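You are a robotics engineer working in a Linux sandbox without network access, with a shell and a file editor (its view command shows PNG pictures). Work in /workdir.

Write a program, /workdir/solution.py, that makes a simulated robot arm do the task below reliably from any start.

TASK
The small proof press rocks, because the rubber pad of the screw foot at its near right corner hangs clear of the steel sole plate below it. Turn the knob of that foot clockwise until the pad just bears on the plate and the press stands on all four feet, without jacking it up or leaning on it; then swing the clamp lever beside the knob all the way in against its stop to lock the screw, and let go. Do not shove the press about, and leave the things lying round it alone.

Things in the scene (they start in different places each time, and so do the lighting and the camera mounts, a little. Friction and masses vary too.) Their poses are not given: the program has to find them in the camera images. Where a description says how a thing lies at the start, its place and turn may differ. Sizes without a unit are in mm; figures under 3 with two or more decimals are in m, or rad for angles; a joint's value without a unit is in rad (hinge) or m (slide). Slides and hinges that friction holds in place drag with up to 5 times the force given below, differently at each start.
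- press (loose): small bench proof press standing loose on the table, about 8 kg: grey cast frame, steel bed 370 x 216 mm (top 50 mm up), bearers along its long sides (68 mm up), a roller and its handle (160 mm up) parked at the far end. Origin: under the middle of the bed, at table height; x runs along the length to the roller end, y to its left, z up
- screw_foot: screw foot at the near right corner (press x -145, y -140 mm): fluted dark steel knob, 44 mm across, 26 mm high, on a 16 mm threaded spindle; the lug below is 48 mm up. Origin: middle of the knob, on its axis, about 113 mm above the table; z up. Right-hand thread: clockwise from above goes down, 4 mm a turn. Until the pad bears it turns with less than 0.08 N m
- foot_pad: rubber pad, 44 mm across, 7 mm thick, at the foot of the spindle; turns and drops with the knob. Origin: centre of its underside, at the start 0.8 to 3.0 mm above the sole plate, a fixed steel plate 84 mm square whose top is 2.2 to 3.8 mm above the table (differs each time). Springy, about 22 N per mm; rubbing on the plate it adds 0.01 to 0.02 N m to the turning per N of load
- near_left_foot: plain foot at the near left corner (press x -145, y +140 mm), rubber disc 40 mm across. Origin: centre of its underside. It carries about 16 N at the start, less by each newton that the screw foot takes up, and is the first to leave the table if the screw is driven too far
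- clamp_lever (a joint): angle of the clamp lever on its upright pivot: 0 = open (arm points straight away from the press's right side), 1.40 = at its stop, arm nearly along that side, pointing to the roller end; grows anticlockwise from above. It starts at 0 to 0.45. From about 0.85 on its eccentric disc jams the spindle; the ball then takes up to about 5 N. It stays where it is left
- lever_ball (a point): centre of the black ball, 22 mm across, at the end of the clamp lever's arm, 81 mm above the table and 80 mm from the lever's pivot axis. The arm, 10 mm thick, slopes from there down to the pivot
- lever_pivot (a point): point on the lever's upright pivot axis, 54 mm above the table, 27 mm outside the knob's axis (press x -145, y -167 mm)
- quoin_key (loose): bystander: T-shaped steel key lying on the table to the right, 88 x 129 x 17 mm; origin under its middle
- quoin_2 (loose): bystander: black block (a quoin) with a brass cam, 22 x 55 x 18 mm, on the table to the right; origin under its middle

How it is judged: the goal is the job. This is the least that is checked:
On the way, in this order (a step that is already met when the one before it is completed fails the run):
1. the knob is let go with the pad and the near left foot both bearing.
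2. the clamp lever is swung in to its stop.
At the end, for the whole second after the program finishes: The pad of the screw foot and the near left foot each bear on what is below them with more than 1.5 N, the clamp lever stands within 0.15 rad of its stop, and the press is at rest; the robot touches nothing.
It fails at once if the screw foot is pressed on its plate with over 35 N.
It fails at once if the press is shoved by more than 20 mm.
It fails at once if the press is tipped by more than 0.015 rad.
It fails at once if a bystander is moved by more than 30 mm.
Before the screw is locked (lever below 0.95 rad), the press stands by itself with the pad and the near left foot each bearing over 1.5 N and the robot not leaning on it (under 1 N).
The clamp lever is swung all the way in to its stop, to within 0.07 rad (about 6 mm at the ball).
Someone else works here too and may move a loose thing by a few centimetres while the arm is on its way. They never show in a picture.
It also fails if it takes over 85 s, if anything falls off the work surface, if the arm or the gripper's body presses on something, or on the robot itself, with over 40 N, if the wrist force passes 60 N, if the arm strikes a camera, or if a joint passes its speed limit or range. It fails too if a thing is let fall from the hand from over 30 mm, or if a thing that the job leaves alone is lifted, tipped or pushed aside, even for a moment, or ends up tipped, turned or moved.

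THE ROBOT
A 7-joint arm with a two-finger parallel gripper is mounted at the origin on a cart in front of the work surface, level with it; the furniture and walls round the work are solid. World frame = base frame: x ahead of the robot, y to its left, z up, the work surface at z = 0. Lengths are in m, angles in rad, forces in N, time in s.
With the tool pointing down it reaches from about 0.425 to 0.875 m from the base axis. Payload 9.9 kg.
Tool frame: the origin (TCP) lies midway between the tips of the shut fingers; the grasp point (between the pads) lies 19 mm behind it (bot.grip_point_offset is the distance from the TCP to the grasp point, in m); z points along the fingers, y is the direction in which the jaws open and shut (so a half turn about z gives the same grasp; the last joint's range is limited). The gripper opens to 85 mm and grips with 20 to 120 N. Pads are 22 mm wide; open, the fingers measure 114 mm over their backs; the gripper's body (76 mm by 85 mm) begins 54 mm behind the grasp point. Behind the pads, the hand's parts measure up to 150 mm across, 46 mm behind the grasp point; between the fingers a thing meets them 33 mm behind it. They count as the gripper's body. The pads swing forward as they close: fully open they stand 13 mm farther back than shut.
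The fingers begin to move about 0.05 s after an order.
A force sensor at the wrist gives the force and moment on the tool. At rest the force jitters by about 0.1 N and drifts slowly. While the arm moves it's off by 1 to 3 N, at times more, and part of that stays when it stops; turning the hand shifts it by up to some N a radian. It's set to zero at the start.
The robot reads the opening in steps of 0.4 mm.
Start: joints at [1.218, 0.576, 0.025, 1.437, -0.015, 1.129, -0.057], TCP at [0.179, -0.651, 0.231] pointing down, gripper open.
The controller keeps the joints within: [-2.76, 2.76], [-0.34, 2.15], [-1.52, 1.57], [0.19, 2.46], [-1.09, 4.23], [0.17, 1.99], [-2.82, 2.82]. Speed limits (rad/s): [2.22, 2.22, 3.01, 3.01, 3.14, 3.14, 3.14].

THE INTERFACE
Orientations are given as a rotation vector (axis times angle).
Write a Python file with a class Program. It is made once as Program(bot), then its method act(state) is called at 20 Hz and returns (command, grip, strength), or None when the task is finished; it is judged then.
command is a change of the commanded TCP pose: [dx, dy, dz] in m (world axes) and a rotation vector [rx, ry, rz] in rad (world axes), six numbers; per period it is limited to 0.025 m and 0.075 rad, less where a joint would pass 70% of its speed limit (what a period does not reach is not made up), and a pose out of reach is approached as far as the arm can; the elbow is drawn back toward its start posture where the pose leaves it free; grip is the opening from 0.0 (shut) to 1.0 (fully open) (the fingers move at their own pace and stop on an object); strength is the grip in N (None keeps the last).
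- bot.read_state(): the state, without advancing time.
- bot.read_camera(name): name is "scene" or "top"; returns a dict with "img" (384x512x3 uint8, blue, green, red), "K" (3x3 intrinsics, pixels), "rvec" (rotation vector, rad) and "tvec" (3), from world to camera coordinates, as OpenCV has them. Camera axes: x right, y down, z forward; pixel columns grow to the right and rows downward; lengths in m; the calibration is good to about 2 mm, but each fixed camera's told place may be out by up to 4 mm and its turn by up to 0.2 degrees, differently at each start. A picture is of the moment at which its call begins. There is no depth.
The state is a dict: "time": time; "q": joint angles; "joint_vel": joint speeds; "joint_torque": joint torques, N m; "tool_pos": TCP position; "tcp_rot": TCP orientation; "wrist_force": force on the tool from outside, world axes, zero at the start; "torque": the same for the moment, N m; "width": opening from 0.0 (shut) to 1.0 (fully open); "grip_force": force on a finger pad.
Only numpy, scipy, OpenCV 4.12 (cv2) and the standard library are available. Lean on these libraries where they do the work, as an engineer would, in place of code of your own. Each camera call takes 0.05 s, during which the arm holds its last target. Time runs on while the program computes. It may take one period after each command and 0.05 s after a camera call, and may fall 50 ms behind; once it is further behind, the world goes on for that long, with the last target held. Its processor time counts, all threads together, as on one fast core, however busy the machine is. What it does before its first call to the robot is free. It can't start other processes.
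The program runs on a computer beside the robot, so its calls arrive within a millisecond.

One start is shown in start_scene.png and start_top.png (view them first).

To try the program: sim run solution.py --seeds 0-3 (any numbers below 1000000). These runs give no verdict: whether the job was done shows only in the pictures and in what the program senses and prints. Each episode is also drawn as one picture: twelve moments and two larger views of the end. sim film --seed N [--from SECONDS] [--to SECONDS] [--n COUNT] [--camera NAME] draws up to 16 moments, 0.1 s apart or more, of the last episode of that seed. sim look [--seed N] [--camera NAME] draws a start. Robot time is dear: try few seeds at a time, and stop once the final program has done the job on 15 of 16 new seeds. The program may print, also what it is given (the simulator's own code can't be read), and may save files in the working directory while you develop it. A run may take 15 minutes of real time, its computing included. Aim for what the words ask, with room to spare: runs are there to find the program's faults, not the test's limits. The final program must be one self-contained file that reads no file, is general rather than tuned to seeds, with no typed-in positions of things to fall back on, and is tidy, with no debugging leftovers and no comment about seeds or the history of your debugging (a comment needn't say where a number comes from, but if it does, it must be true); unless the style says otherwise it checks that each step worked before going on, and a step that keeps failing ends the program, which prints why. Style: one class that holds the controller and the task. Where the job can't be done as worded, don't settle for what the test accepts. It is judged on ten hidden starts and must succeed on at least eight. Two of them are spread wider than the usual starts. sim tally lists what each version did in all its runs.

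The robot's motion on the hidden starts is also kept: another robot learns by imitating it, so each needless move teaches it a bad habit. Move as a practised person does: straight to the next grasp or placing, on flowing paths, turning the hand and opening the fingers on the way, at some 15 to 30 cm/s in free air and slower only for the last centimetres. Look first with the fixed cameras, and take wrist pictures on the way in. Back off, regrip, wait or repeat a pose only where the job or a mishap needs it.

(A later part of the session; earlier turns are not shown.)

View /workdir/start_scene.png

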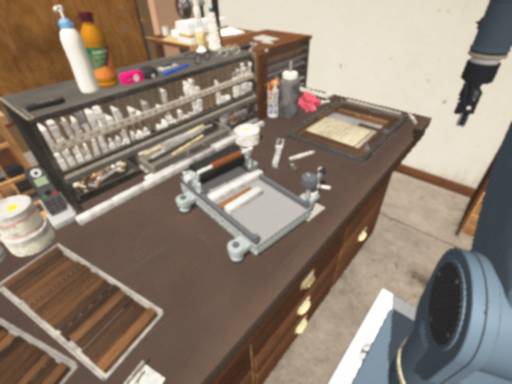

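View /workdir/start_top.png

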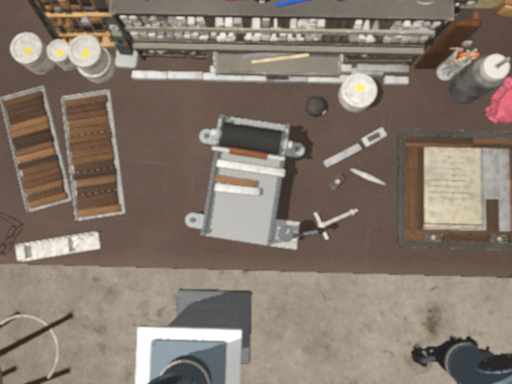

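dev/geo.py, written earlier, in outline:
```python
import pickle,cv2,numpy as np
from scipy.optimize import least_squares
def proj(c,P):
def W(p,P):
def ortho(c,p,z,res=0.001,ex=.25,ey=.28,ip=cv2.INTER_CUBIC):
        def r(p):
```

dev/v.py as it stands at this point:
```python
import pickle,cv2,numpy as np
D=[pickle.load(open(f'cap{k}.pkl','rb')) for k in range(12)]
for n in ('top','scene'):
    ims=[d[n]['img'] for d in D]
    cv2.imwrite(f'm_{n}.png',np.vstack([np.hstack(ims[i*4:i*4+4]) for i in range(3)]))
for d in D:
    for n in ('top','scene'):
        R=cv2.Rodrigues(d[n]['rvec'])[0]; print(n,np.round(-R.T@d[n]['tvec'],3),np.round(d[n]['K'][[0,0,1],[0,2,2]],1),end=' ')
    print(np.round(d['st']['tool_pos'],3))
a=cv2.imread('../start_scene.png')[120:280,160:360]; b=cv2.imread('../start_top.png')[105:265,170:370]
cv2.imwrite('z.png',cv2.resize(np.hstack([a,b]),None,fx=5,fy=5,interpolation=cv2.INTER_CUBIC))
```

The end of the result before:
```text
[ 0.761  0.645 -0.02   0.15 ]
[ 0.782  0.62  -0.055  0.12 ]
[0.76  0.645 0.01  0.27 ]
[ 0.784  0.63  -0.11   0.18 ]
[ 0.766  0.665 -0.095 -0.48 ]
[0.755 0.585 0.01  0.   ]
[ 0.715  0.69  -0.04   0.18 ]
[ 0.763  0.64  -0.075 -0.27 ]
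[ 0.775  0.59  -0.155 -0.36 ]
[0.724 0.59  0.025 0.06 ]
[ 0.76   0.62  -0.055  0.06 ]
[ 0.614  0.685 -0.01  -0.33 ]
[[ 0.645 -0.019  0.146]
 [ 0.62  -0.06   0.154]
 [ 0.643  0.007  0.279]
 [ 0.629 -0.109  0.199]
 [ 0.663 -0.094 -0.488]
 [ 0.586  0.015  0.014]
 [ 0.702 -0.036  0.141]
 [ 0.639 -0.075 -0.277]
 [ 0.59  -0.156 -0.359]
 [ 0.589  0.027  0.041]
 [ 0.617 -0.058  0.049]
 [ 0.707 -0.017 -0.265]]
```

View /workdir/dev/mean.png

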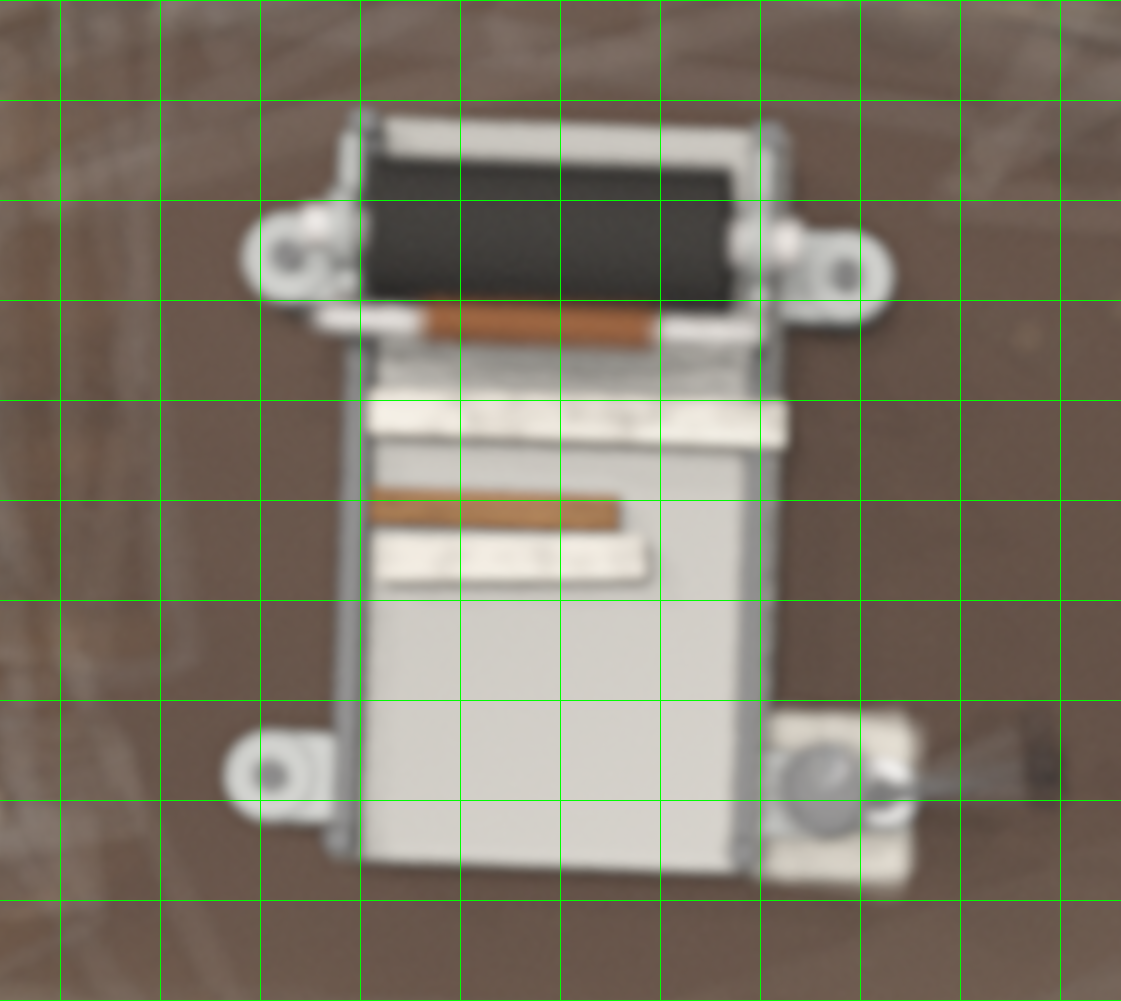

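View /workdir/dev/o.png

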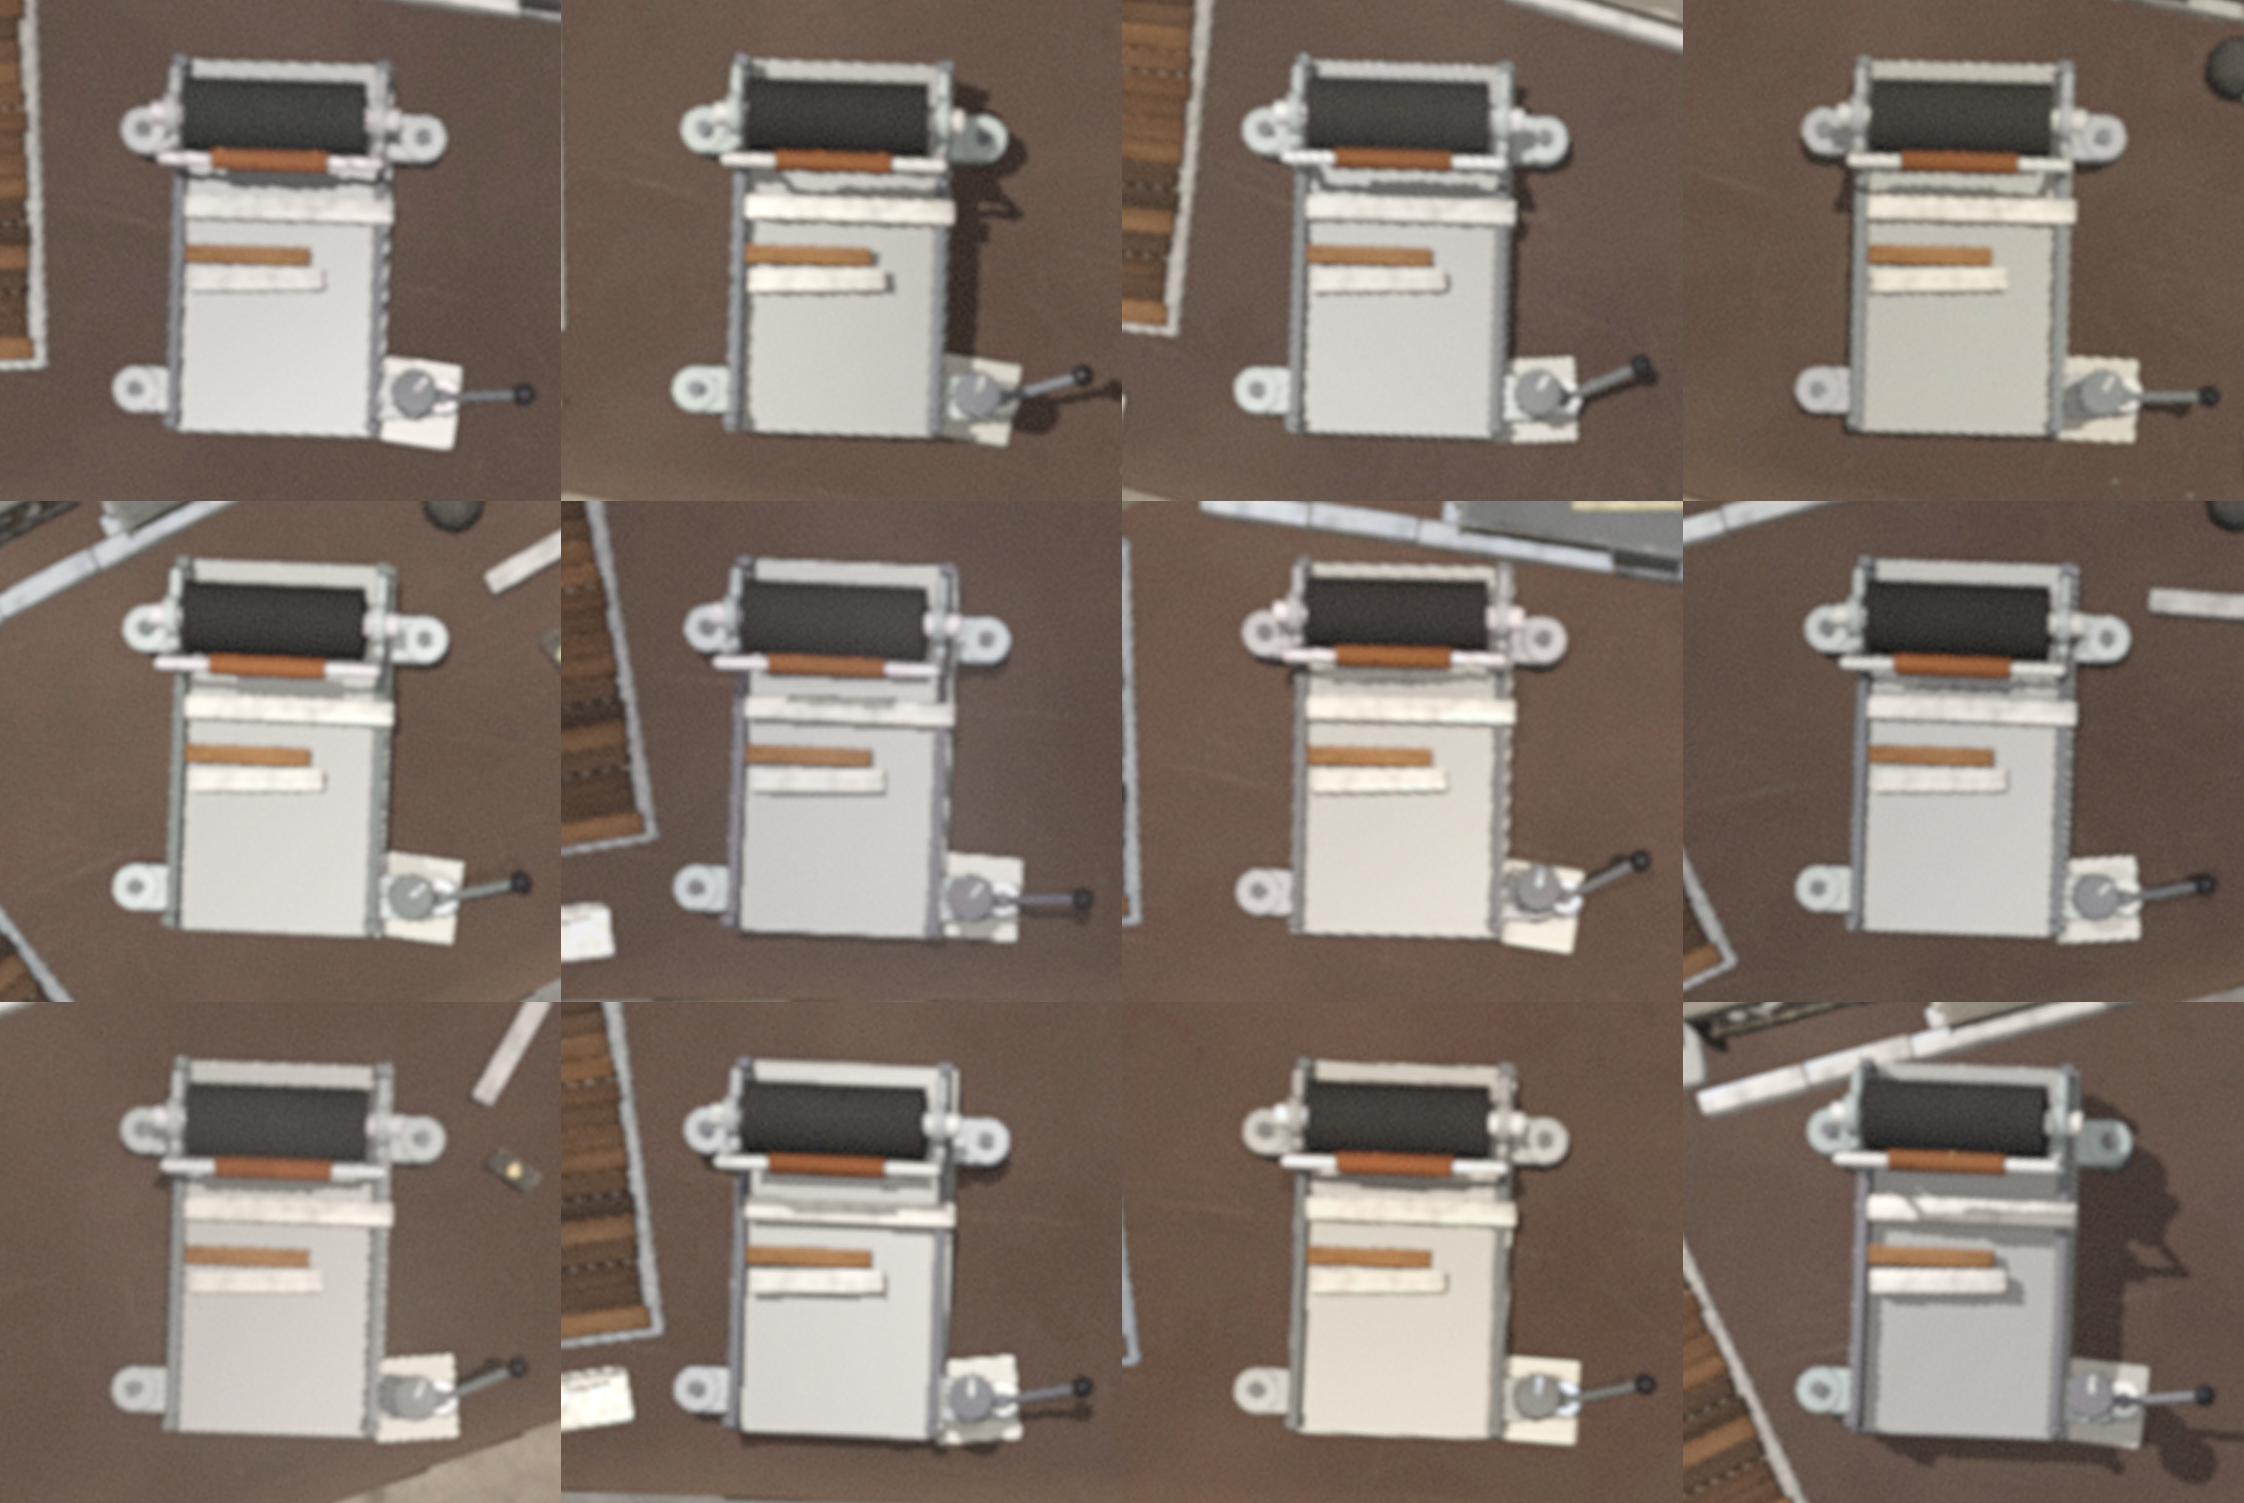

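```bash
cd /workdir/dev; cat > geo2.py <<'E'
from geo import *
P=np.load('poses.npy')
m=np.array([[(500-776)/2,(560-270)/2],[(500-257)/2,(560-288)/2],[(500-274)/2,(560-846)/2]])/1000
t=np.array([[-.145,.14,0],[.115,.14,0],[.115,-.14,0]])
r=least_squares(lambda p:(W(p,t)[:,:2]-m).ravel(),[0,0,0]);print(r.x,r.fun)
P=np.array([[*W(p,np.array([*r.x[:2],0]))[:2],p[2]+r.x[2]] for p in P]);np.save('poses2.npy',P)
for n in('top','scene'):
  mean=np.mean([ortho(d[n],p,.05,.0004,.22,.2) for d,p in zip(D,P)],0).astype('u1')
  for v in range(-200,201,20):
    for u in range(-200,201,20): cv2.circle(mean,(int(500-2.5*u),int(550-2.5*v)),1+(u%100==0 and v%100==0)*2,(0,255,0),-1)
  cv2.imwrite(f'mean_{n}.png',mean)
cv2.imwrite('mean.png',np.hstack([cv2.imread('mean_top.png'),cv2.imread('mean_scene.png')]))
ims=[]
for d,p in zip(D,P):
    u,v=proj(d['scene'],W(p,np.array([-.05,0,.06]))).astype(int)
    ims.append(cv2.resize(d['scene']['img'][v-65:v+65,u-85:u+90],None,fx=3.3,fy=3.3,interpolation=cv2.INTER_CUBIC))
    k=W(p,np.array([-.145,-.14,0]));print(k,np.hypot(*k[:2]))
cv2.imwrite('o.png',np.vstack([np.hstack(ims[i*4:i*4+4]) for i in range(3)]))
E
python3 geo2.py
```

View /workdir/dev/mean.png

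View /workdir/dev/o.png

```text
[ 0.00235647  0.00026262 -0.03196271] [-9.54561320e-05 -1.75078564e-04  2.71745263e-04  5.16032272e-04
 -1.76289221e-04 -3.40953846e-04]
[ 0.51876322 -0.17435118  0.        ] 0.5472783738821598
[ 0.49584182 -0.21609317  0.        ] 0.5408838746161313
[ 0.53903522 -0.1636422   0.        ] 0.563327380661742
[ 0.51169843 -0.27060175  0.        ] 0.5788441812513828
[ 0.46971882 -0.14410569  0.        ] 0.4913270013894159
[ 0.44054885 -0.12187441  0.        ] 0.45709590260795596
[ 0.57587773 -0.19042162  0.        ] 0.6065439461666313
[ 0.46045482 -0.1644824   0.        ] 0.48895101757810394
[ 0.40512511 -0.23051204  0.        ] 0.46611388439073825
[ 0.44804881 -0.11440904  0.        ] 0.4624253073007318
[ 0.47703724 -0.19973429  0.        ] 0.5171637185120166
[ 0.52939498 -0.10828169  0.        ] 0.5403554107806967
```

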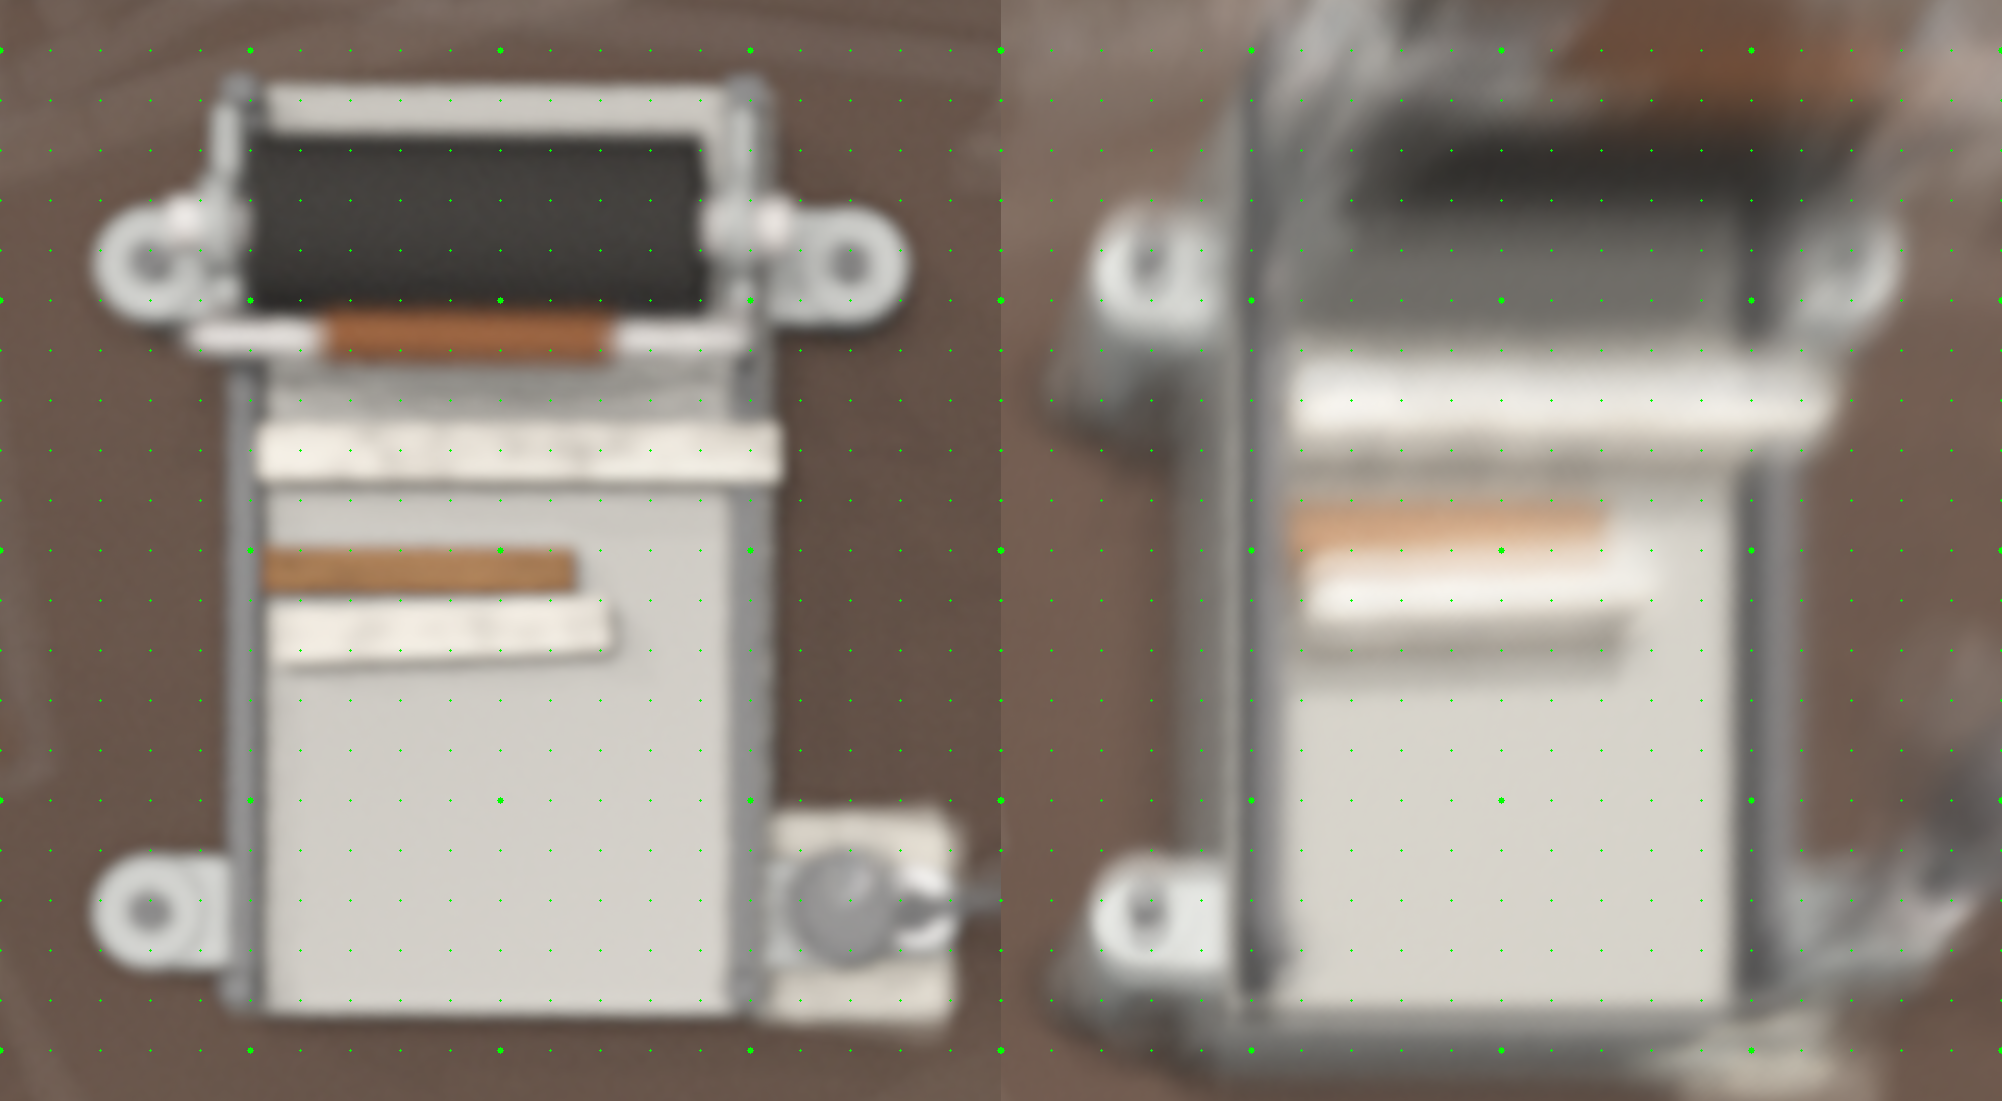

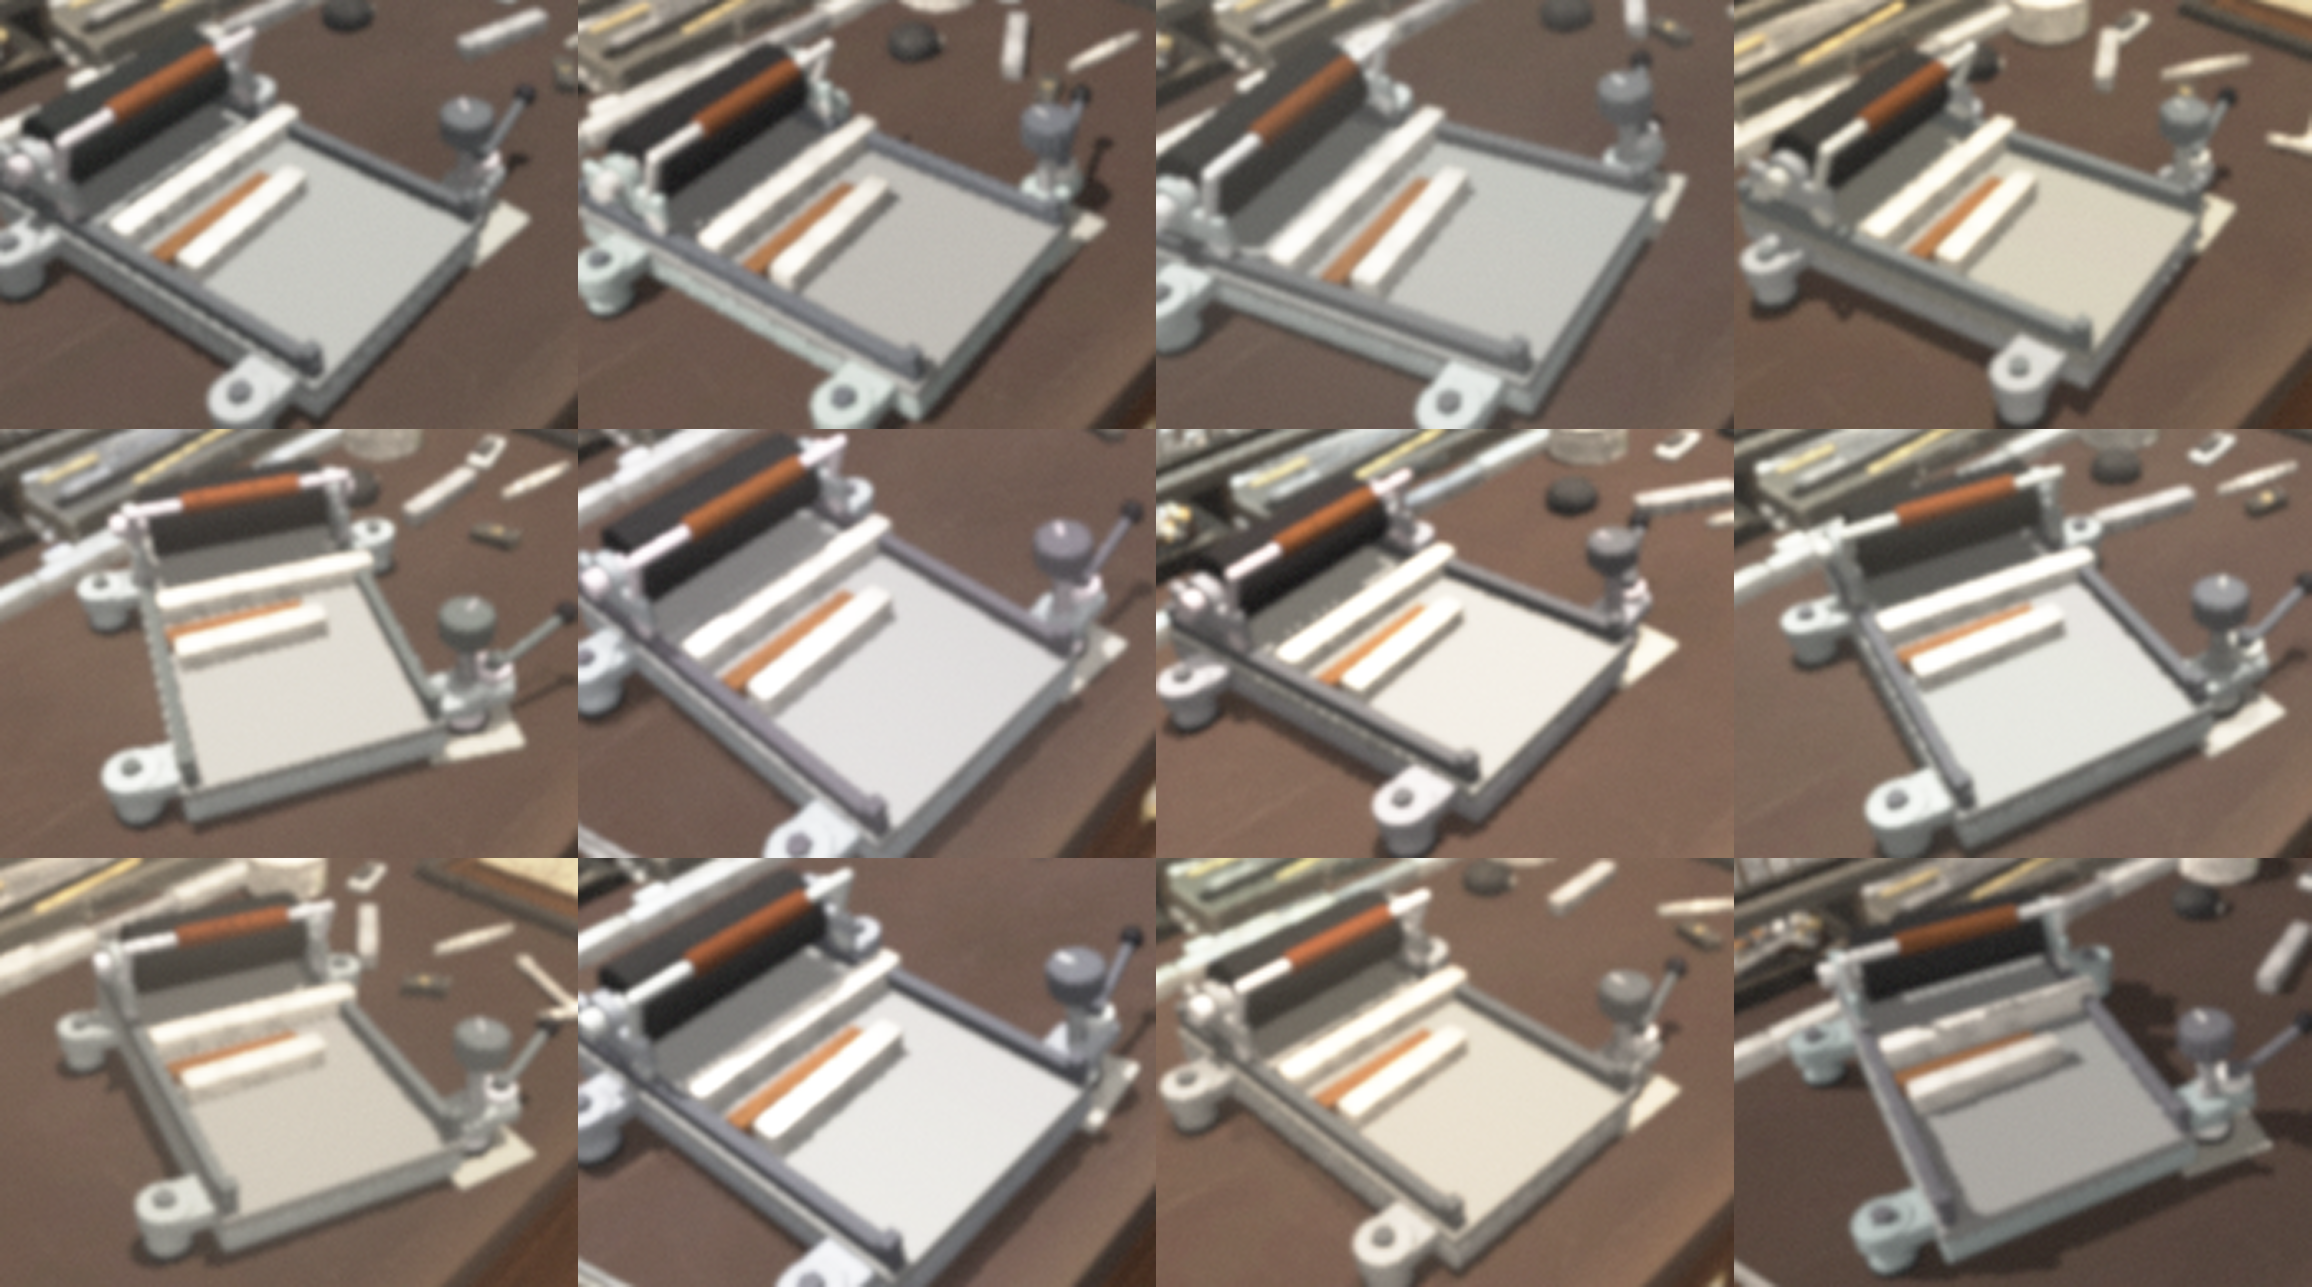

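```bash
cd /workdir/dev; cat > vis.py <<'E'
import cv2
import numpy as np
from scipy.ndimage import map_coordinates

KNOB = np.array([-0.145, -0.140, 0.113])
PIVOT = np.array([-0.145, -0.167, 0.054])
LUGS = np.array([[-0.145, 0.140], [0.115, 0.140], [0.115, -0.140]])
BED_X, BED_Y, BED_Z = 0.185, 0.108, 0.050
BEARER_Y, BEARER_Z = 0.092, 0.068
LUG_R, LUG_Z, BOLT_R, BOLT_Z = 0.0235, 0.048, 0.0085, 0.051
KNOB_R, KNOB_TOP = 0.022, 0.126
LEVER_R, BALL_Z, BALL_R, LEVER_STOP = 0.080, 0.081, 0.011, 1.40

def rot_z(a):
    c, s = np.cos(a), np.sin(a)
    return np.array([[c, -s, 0.0], [s, c, 0.0], [0.0, 0.0, 1.0]])

def to_world(pose, pts):
    return pts @ rot_z(pose[2]).T + [pose[0], pose[1], 0.0]

def project(cam, pts):
    p = (pts @ cv2.Rodrigues(cam["rvec"])[0].T + cam["tvec"]) @ cam["K"].T
    return p[..., :2] / p[..., 2:]

def sample(img, uv):
    return map_coordinates(img, [uv[..., 1], uv[..., 0]], order=1, mode="nearest")

def lever_point(angle, radius=LEVER_R, z=BALL_Z):
    angle, radius, z = np.broadcast_arrays(angle, radius, z)
    return np.stack([PIVOT[0] + radius * np.sin(angle), PIVOT[1] - radius * np.cos(angle), z], -1)

CELL=0.008
def make_templates():
    axis = np.arange(-28, 29) * CELL
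    grid = np.stack([*np.meshgrid(axis, axis, indexing="ij"), np.zeros((57, 57))], -1)
    out = []
    for yaw in np.arange(-1.2, 1.21, 0.06):
        x, y, _ = np.moveaxis(grid @ rot_z(yaw), -1, 0)
        t = ((abs(x) < BED_X) & (abs(y) < BED_Y)) * 0.5
        t[(abs(x) < BED_X) & (abs(y) < BEARER_Y)] = 1.0
        t[(x > 0.08) & (x < 0.168) & (abs(y) < BEARER_Y)] = -0.2
        for cx, cy in LUGS:
            t[np.hypot(x - cx, y - cy) < LUG_R] = 1.0
        t[np.maximum(abs(x - KNOB[0]), abs(y - KNOB[1])) < 0.035] = 0.8
        out.append((yaw, cv2.GaussianBlur(t.astype(np.float32), (0, 0), 0.8)))
    return out

def search(cam, templates):
    xs, ys = np.arange(0.25, 1.05, CELL), np.arange(-0.55, 0.45, CELL)
    x, y = np.meshgrid(xs, ys, indexing="ij")
    blue = cv2.GaussianBlur(cam["img"][..., 0].astype(np.float32), (0, 0), 1.2)
    plan = sample(blue, project(cam, np.dstack([x, y, np.full_like(x, BED_Z)])))
    found = []
    for yaw, t in templates:
        _, score, _, (j, i) = cv2.minMaxLoc(cv2.matchTemplate(plan, t, cv2.TM_CCOEFF_NORMED))
        found.append((score, xs[i + 28], ys[j + 28], yaw))
    return max(found)

def edges(eye):
    P, T = [], []
    def line(a, b, n):
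        P.append(np.linspace(a, b, n)); T.append(np.tile(np.subtract(b, a) / np.linalg.norm(np.subtract(b, a)), (n, 1)))
    def arc(c, z, r, a0, a1, n):
        a = np.linspace(a0, a1, n)
        P.append(np.c_[c[0] + r * np.cos(a), c[1] + r * np.sin(a), np.full(n, z)])
        T.append(np.sign(a1 - a0) * np.c_[-np.sin(a), np.cos(a), np.zeros(n)])
    overhead = eye[2] > 2 * np.hypot(*eye[:2])
    view = np.arctan2(-eye[1], -eye[0])
    line([-BED_X, 0.07, BED_Z], [-BED_X, -0.08, BED_Z], 24)
    z = BED_Z if eye[1] > -BEARER_Y else BEARER_Z
    line([-0.16, -BEARER_Y, z], [-0.01, -BEARER_Y, z], 18)
    z = BED_Z if eye[1] < BEARER_Y else BEARER_Z
    line([-0.06, BEARER_Y, z], [-0.155, BEARER_Y, z], 14)
    for c in LUGS[:3 if overhead else 2]:
        arc(c, BOLT_Z, BOLT_R, 0, -2 * np.pi * 0.9, 10)
    if overhead:
        line([BED_X, -0.07, BED_Z], [BED_X, 0.07, BED_Z], 10)
        for c in LUGS:
            side = np.sign(c[1]) * np.pi / 2
            arc(c, LUG_Z, LUG_R, side - 1.5, side + 1.5, 12)
    else:
        arc(KNOB, KNOB_TOP-.002, KNOB_R, view - 1.5, view + 1.5, 12)
    return np.vstack(P), np.vstack(T)

def fit(cam, pose, reaches=(6, 4, 2.5, 2, 2)):
    pose = np.array(pose, float)
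    img = cv2.GaussianBlur(cam["img"][..., 0].astype(np.float32), (0, 0), 0.7)
    eye = -cv2.Rodrigues(cam["rvec"])[0].T @ cam["tvec"]
    pts, tan = edges((eye - [pose[0], pose[1], 0]) @ rot_z(pose[2]))
    for reach in reaches:
        uv = project(cam, to_world(pose, pts))
        t = project(cam, to_world(pose, pts + 1e-3 * tan)) - uv
        n = np.c_[t[:, 1], -t[:, 0]] / np.linalg.norm(t, axis=1, keepdims=True)
        s = np.arange(-reach, reach + 0.01, 0.25)
        at = uv[:, None] + s[:, None] * n[:, None]
        rise = sample(img, at + 0.7 * n[:, None]) - sample(img, at - 0.7 * n[:, None])
        peak = rise.max(1, keepdims=True)
        w = np.maximum(rise - 0.7 * peak, 0) + 1e-9
        gap = w @ s / w.sum(1)
        seen = peak[:, 0] > 6
        jac = np.stack([((project(cam, to_world(pose + d, pts)) - uv) * n).sum(1) / 1e-4 for d in 1e-4 * np.eye(3)], 1)
        step = np.zeros(3)
        for scale in (reach, reach / 2, reach / 4, reach / 4):
            w = seen / np.hypot(1, (gap - jac @ step) / scale)
            step = np.linalg.lstsq(jac * w[:, None], gap * w, rcond=None)[0]
        pose += step
    res = gap - jac @ step
    return pose, np.mean(seen & (abs(res) < 1.0)), (uv, n, res, seen)

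def lever_scores(cam, pose, angles):
    img = cam["img"].astype(np.float32)
    red, grey = img[..., 2], img[..., 0] - img[..., 2]
    ball = to_world(pose, lever_point(angles))
    uv = project(cam, ball)
    px = cam["K"][0, 0] * BALL_R / np.linalg.norm(ball[0] + cv2.Rodrigues(cam["rvec"])[0].T @ cam["tvec"])
    a = np.linspace(0, 2 * np.pi, 12, endpoint=False)
    ring = px * np.c_[np.cos(a), np.sin(a)]
    inner = sample(red, uv[:, None] + 0.55 * ring).mean(1)
    outer = np.median(sample(red, uv[:, None] + 1.5 * ring), 1)
    f = np.linspace(0.45, 0.8, 8)
    arm = lever_point(angles[:, None], f * LEVER_R, PIVOT[2] + f * (BALL_Z - PIVOT[2]))
    g = sample(grey, project(cam, to_world(pose, arm))).mean(1)
    return (outer - inner), g - np.median(g)
E
cat > t.py <<'E'
from vis import *
import pickle,time
D=[pickle.load(open(f'cap{k}.pkl','rb')) for k in range(12)]
T=make_templates(); ims={'top':[],'scene':[]};R={'top':[],'scene':[]}
A=np.arange(-.2,1.6,.01)
for d in D:
    t=time.process_time();s=search(d['top'],T);t1=time.process_time()
    p,q,a=fit(d['top'],s[1:]);t2=time.process_time();p2,q2,b=fit(d['scene'],p,(4,3,2,2))
    L=[*lever_scores(d['top'],p,A),*lever_scores(d['scene'],p2,A)]
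    print(np.round(s,2),p.round(3),round(q,2),round(q2,2),((to_world(p2,KNOB)-to_world(p,KNOB))[:2]*1e3).round(1),round(p2[2]-p[2],4),round(t1-t,3),round(t2-t1,3),[(float(A[l.argmax()].round(2)),int(l.max())) for l in L])
    for n,x in(('top',a),('scene',b)):
        R[n].append(x[2]);u,v=x[0].mean(0).astype(int);im=cv2.resize(d[n]['img'][v-90:v+70,u-80:u+80],None,fx=4,fy=4,interpolation=cv2.INTER_CUBIC)
        for uv,r,s in zip(x[0],x[2],x[3]): cv2.circle(im,tuple(((uv-[u-80,v-90]+.5)*4).astype(int)),1,(0,255,0) if s and abs(r)<1 else(0,0,255),-1)
        ims[n].append(im)
np.set_printoptions(linewidth=200,suppress=True)
for n in R: print(np.median(R[n],0).round(1))
cv2.imwrite('o.png',np.vstack([np.hstack(ims['top'][8:11]),np.hstack(ims['scene'][3:6]),np.hstack([ims['top'][11],ims['scene'][11],ims['scene'][2]])]))
E
python3 t.py
```

View /workdir/dev/o.png

```text
[ 0.9   0.64 -0.02  0.12] [ 0.646 -0.019  0.115] 1.0 0.99 [2.2 4.6] 0.0024 0.235 0.018 [(0.05, 35), (0.06, 25), (0.04, 33), (0.99, 4)]
[ 0.89  0.63 -0.06  0.12] [ 0.622 -0.061  0.127] 0.94 0.94 [-8.5  8.2] -0.004 0.204 0.008 [(0.3, 35), (0.3, 30), (0.3, 31), (0.67, 4)]
[0.89 0.64 0.01 0.24] [0.644 0.007 0.248] 0.98 0.97 [-7.  -0.7] -0.0012 0.177 0.008 [(0.28, 41), (0.43, 22), (0.42, 30), (0.5, 6)]
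[ 0.91  0.63 -0.11  0.18] [ 0.631 -0.106  0.174] 0.95 0.78 [ 2.9 -0.1] 0.0029 0.176 0.007 [(0.02, 49), (0.01, 26), (-0.01, 37), (0.87, 2)]
[ 0.91  0.67 -0.09 -0.48] [ 0.665 -0.096 -0.528] 1.0 1.0 [ 5.  -1.7] 0.0122 0.181 0.008 [(0.24, 49), (0.25, 25), (0.21, 40), (1.41, 21)]
[0.9  0.59 0.01 0.  ] [ 0.588  0.014 -0.028] 1.0 0.99 [3.2 2. ] 0.0004 0.182 0.007 [(0.06, 33), (0.07, 20), (0.02, 36), (1.12, 4)]
[ 0.84  0.7  -0.04  0.12] [ 0.703 -0.035  0.117] 1.0 0.9 [5.1 1.1] 0.0066 0.18 0.008 [(0.48, 50), (0.5, 25), (0.47, 39), (1.22, 5)]
[ 0.91  0.64 -0.08 -0.3 ] [ 0.642 -0.076 -0.313] 1.0 0.97 [-5.7  2.2] 0.0003 0.182 0.008 [(0.23, 38), (0.23, 26), (0.19, 44), (1.59, 15)]
[ 0.91  0.59 -0.16 -0.36] [ 0.594 -0.155 -0.394] 0.98 0.97 [-0.1 -0.5] 0.004 0.184 0.007 [(0.44, 38), (0.47, 19), (0.4, 39), (1.51, 6)]
[0.87 0.59 0.03 0.  ] [0.592 0.026 0.001] 1.0 0.98 [-7.7  1. ] 0.0038 0.181 0.008 [(0.21, 48), (0.21, 27), (0.18, 47), (0.88, 6)]
[ 0.91  0.62 -0.05  0.06] [ 0.619 -0.057  0.015] 1.0 0.99 [4.5 1.1] 0.0015 0.18 0.008 [(0.22, 48), (0.22, 24), (0.18, 33), (1.17, 2)]
[ 0.73  0.71 -0.02 -0.3 ] [ 0.707 -0.02  -0.303] 0.89 0.82 [3.6 1.8] 0.0066 0.178 0.008 [(0.08, 42), (0.11, 25), (0.08, 31), (1.32, 15)]
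[-0.2 -0.1 -0.1 -0.1 -0.1 -0.1 -0.1 -0.1 -0.1 -0.2 -0.1 -0.1 -0.1 -0.1 -0.1 -0.1 -0.1 -0.2 -0.1 -0.2 -0.1 -0.2 -0.2 -0.1 -0.  -0.1 -0.  -0.2 -0.3 -0.2 -0.1 -0.2 -0.1 -0.2 -0.2 -0.2 -0.1 -0.2 -0.
 -0.2 -0.2 -0.1 -0.1 -0.  -0.  -0.1  0.   0.   0.1 -0.  -0.1 -0.1 -0.1 -0.1 -0.2 -0.1 -0.3 -0.2 -0.  -0.1 -0.4 -0.4 -0.4 -0.2 -0.2 -0.2 -0.2 -0.1 -0.2 -0.1  0.  -0.1 -0.3 -0.3 -0.1 -0.1 -0.2 -0.3
 -0.5 -0.5 -0.2 -0.1 -0.  -0.1 -0.2 -0.2 -0.4 -0.3 -0.3 -0.4 -0.4 -0.3 -0.4 -0.3 -0.3 -0.4  0.1  0.1  0.1  0.   0.   0.1  0.1  0.1  0.3  0.3  0.4  0.5  0.1  0.1  0.1  0.1  0.1  0.1  0.1  0.2  0.2
  0.3  0.3  0.2  0.2  0.2  0.3  0.3  0.4  0.4  0.4  0.3  0.3  0.3  0.2  0.2]
[ 0.1  0.1  0.1  0.1  0.1  0.1  0.1  0.1  0.   0.1  0.   0.   0.   0.   0.   0.  -0.  -0.  -0.  -0.   0.  -0.  -0.  -0.  -0.4 -0.3 -0.4 -0.4 -0.4 -0.4 -0.4 -0.4 -0.5 -0.4 -0.4 -0.3 -0.4 -0.4 -0.3
 -0.4 -0.4 -0.4 -1.2 -0.9 -0.6 -0.6 -0.6 -0.6 -0.7 -0.6 -0.6 -0.7 -0.6 -0.7 -0.7 -0.7  0.   0.3  0.1 -0.1 -0.   0.2  0.3  0.2 -0.  -0.  -0.5 -0.5 -0.  -0.2  0.2  0.3  0.2 -0.1 -0.6 -0.4 -0.1 -0.2
 -0.2 -0.3 -0.1 -0.1 -0.2 -0.2 -0.1  0.   0.2  0.3]
```

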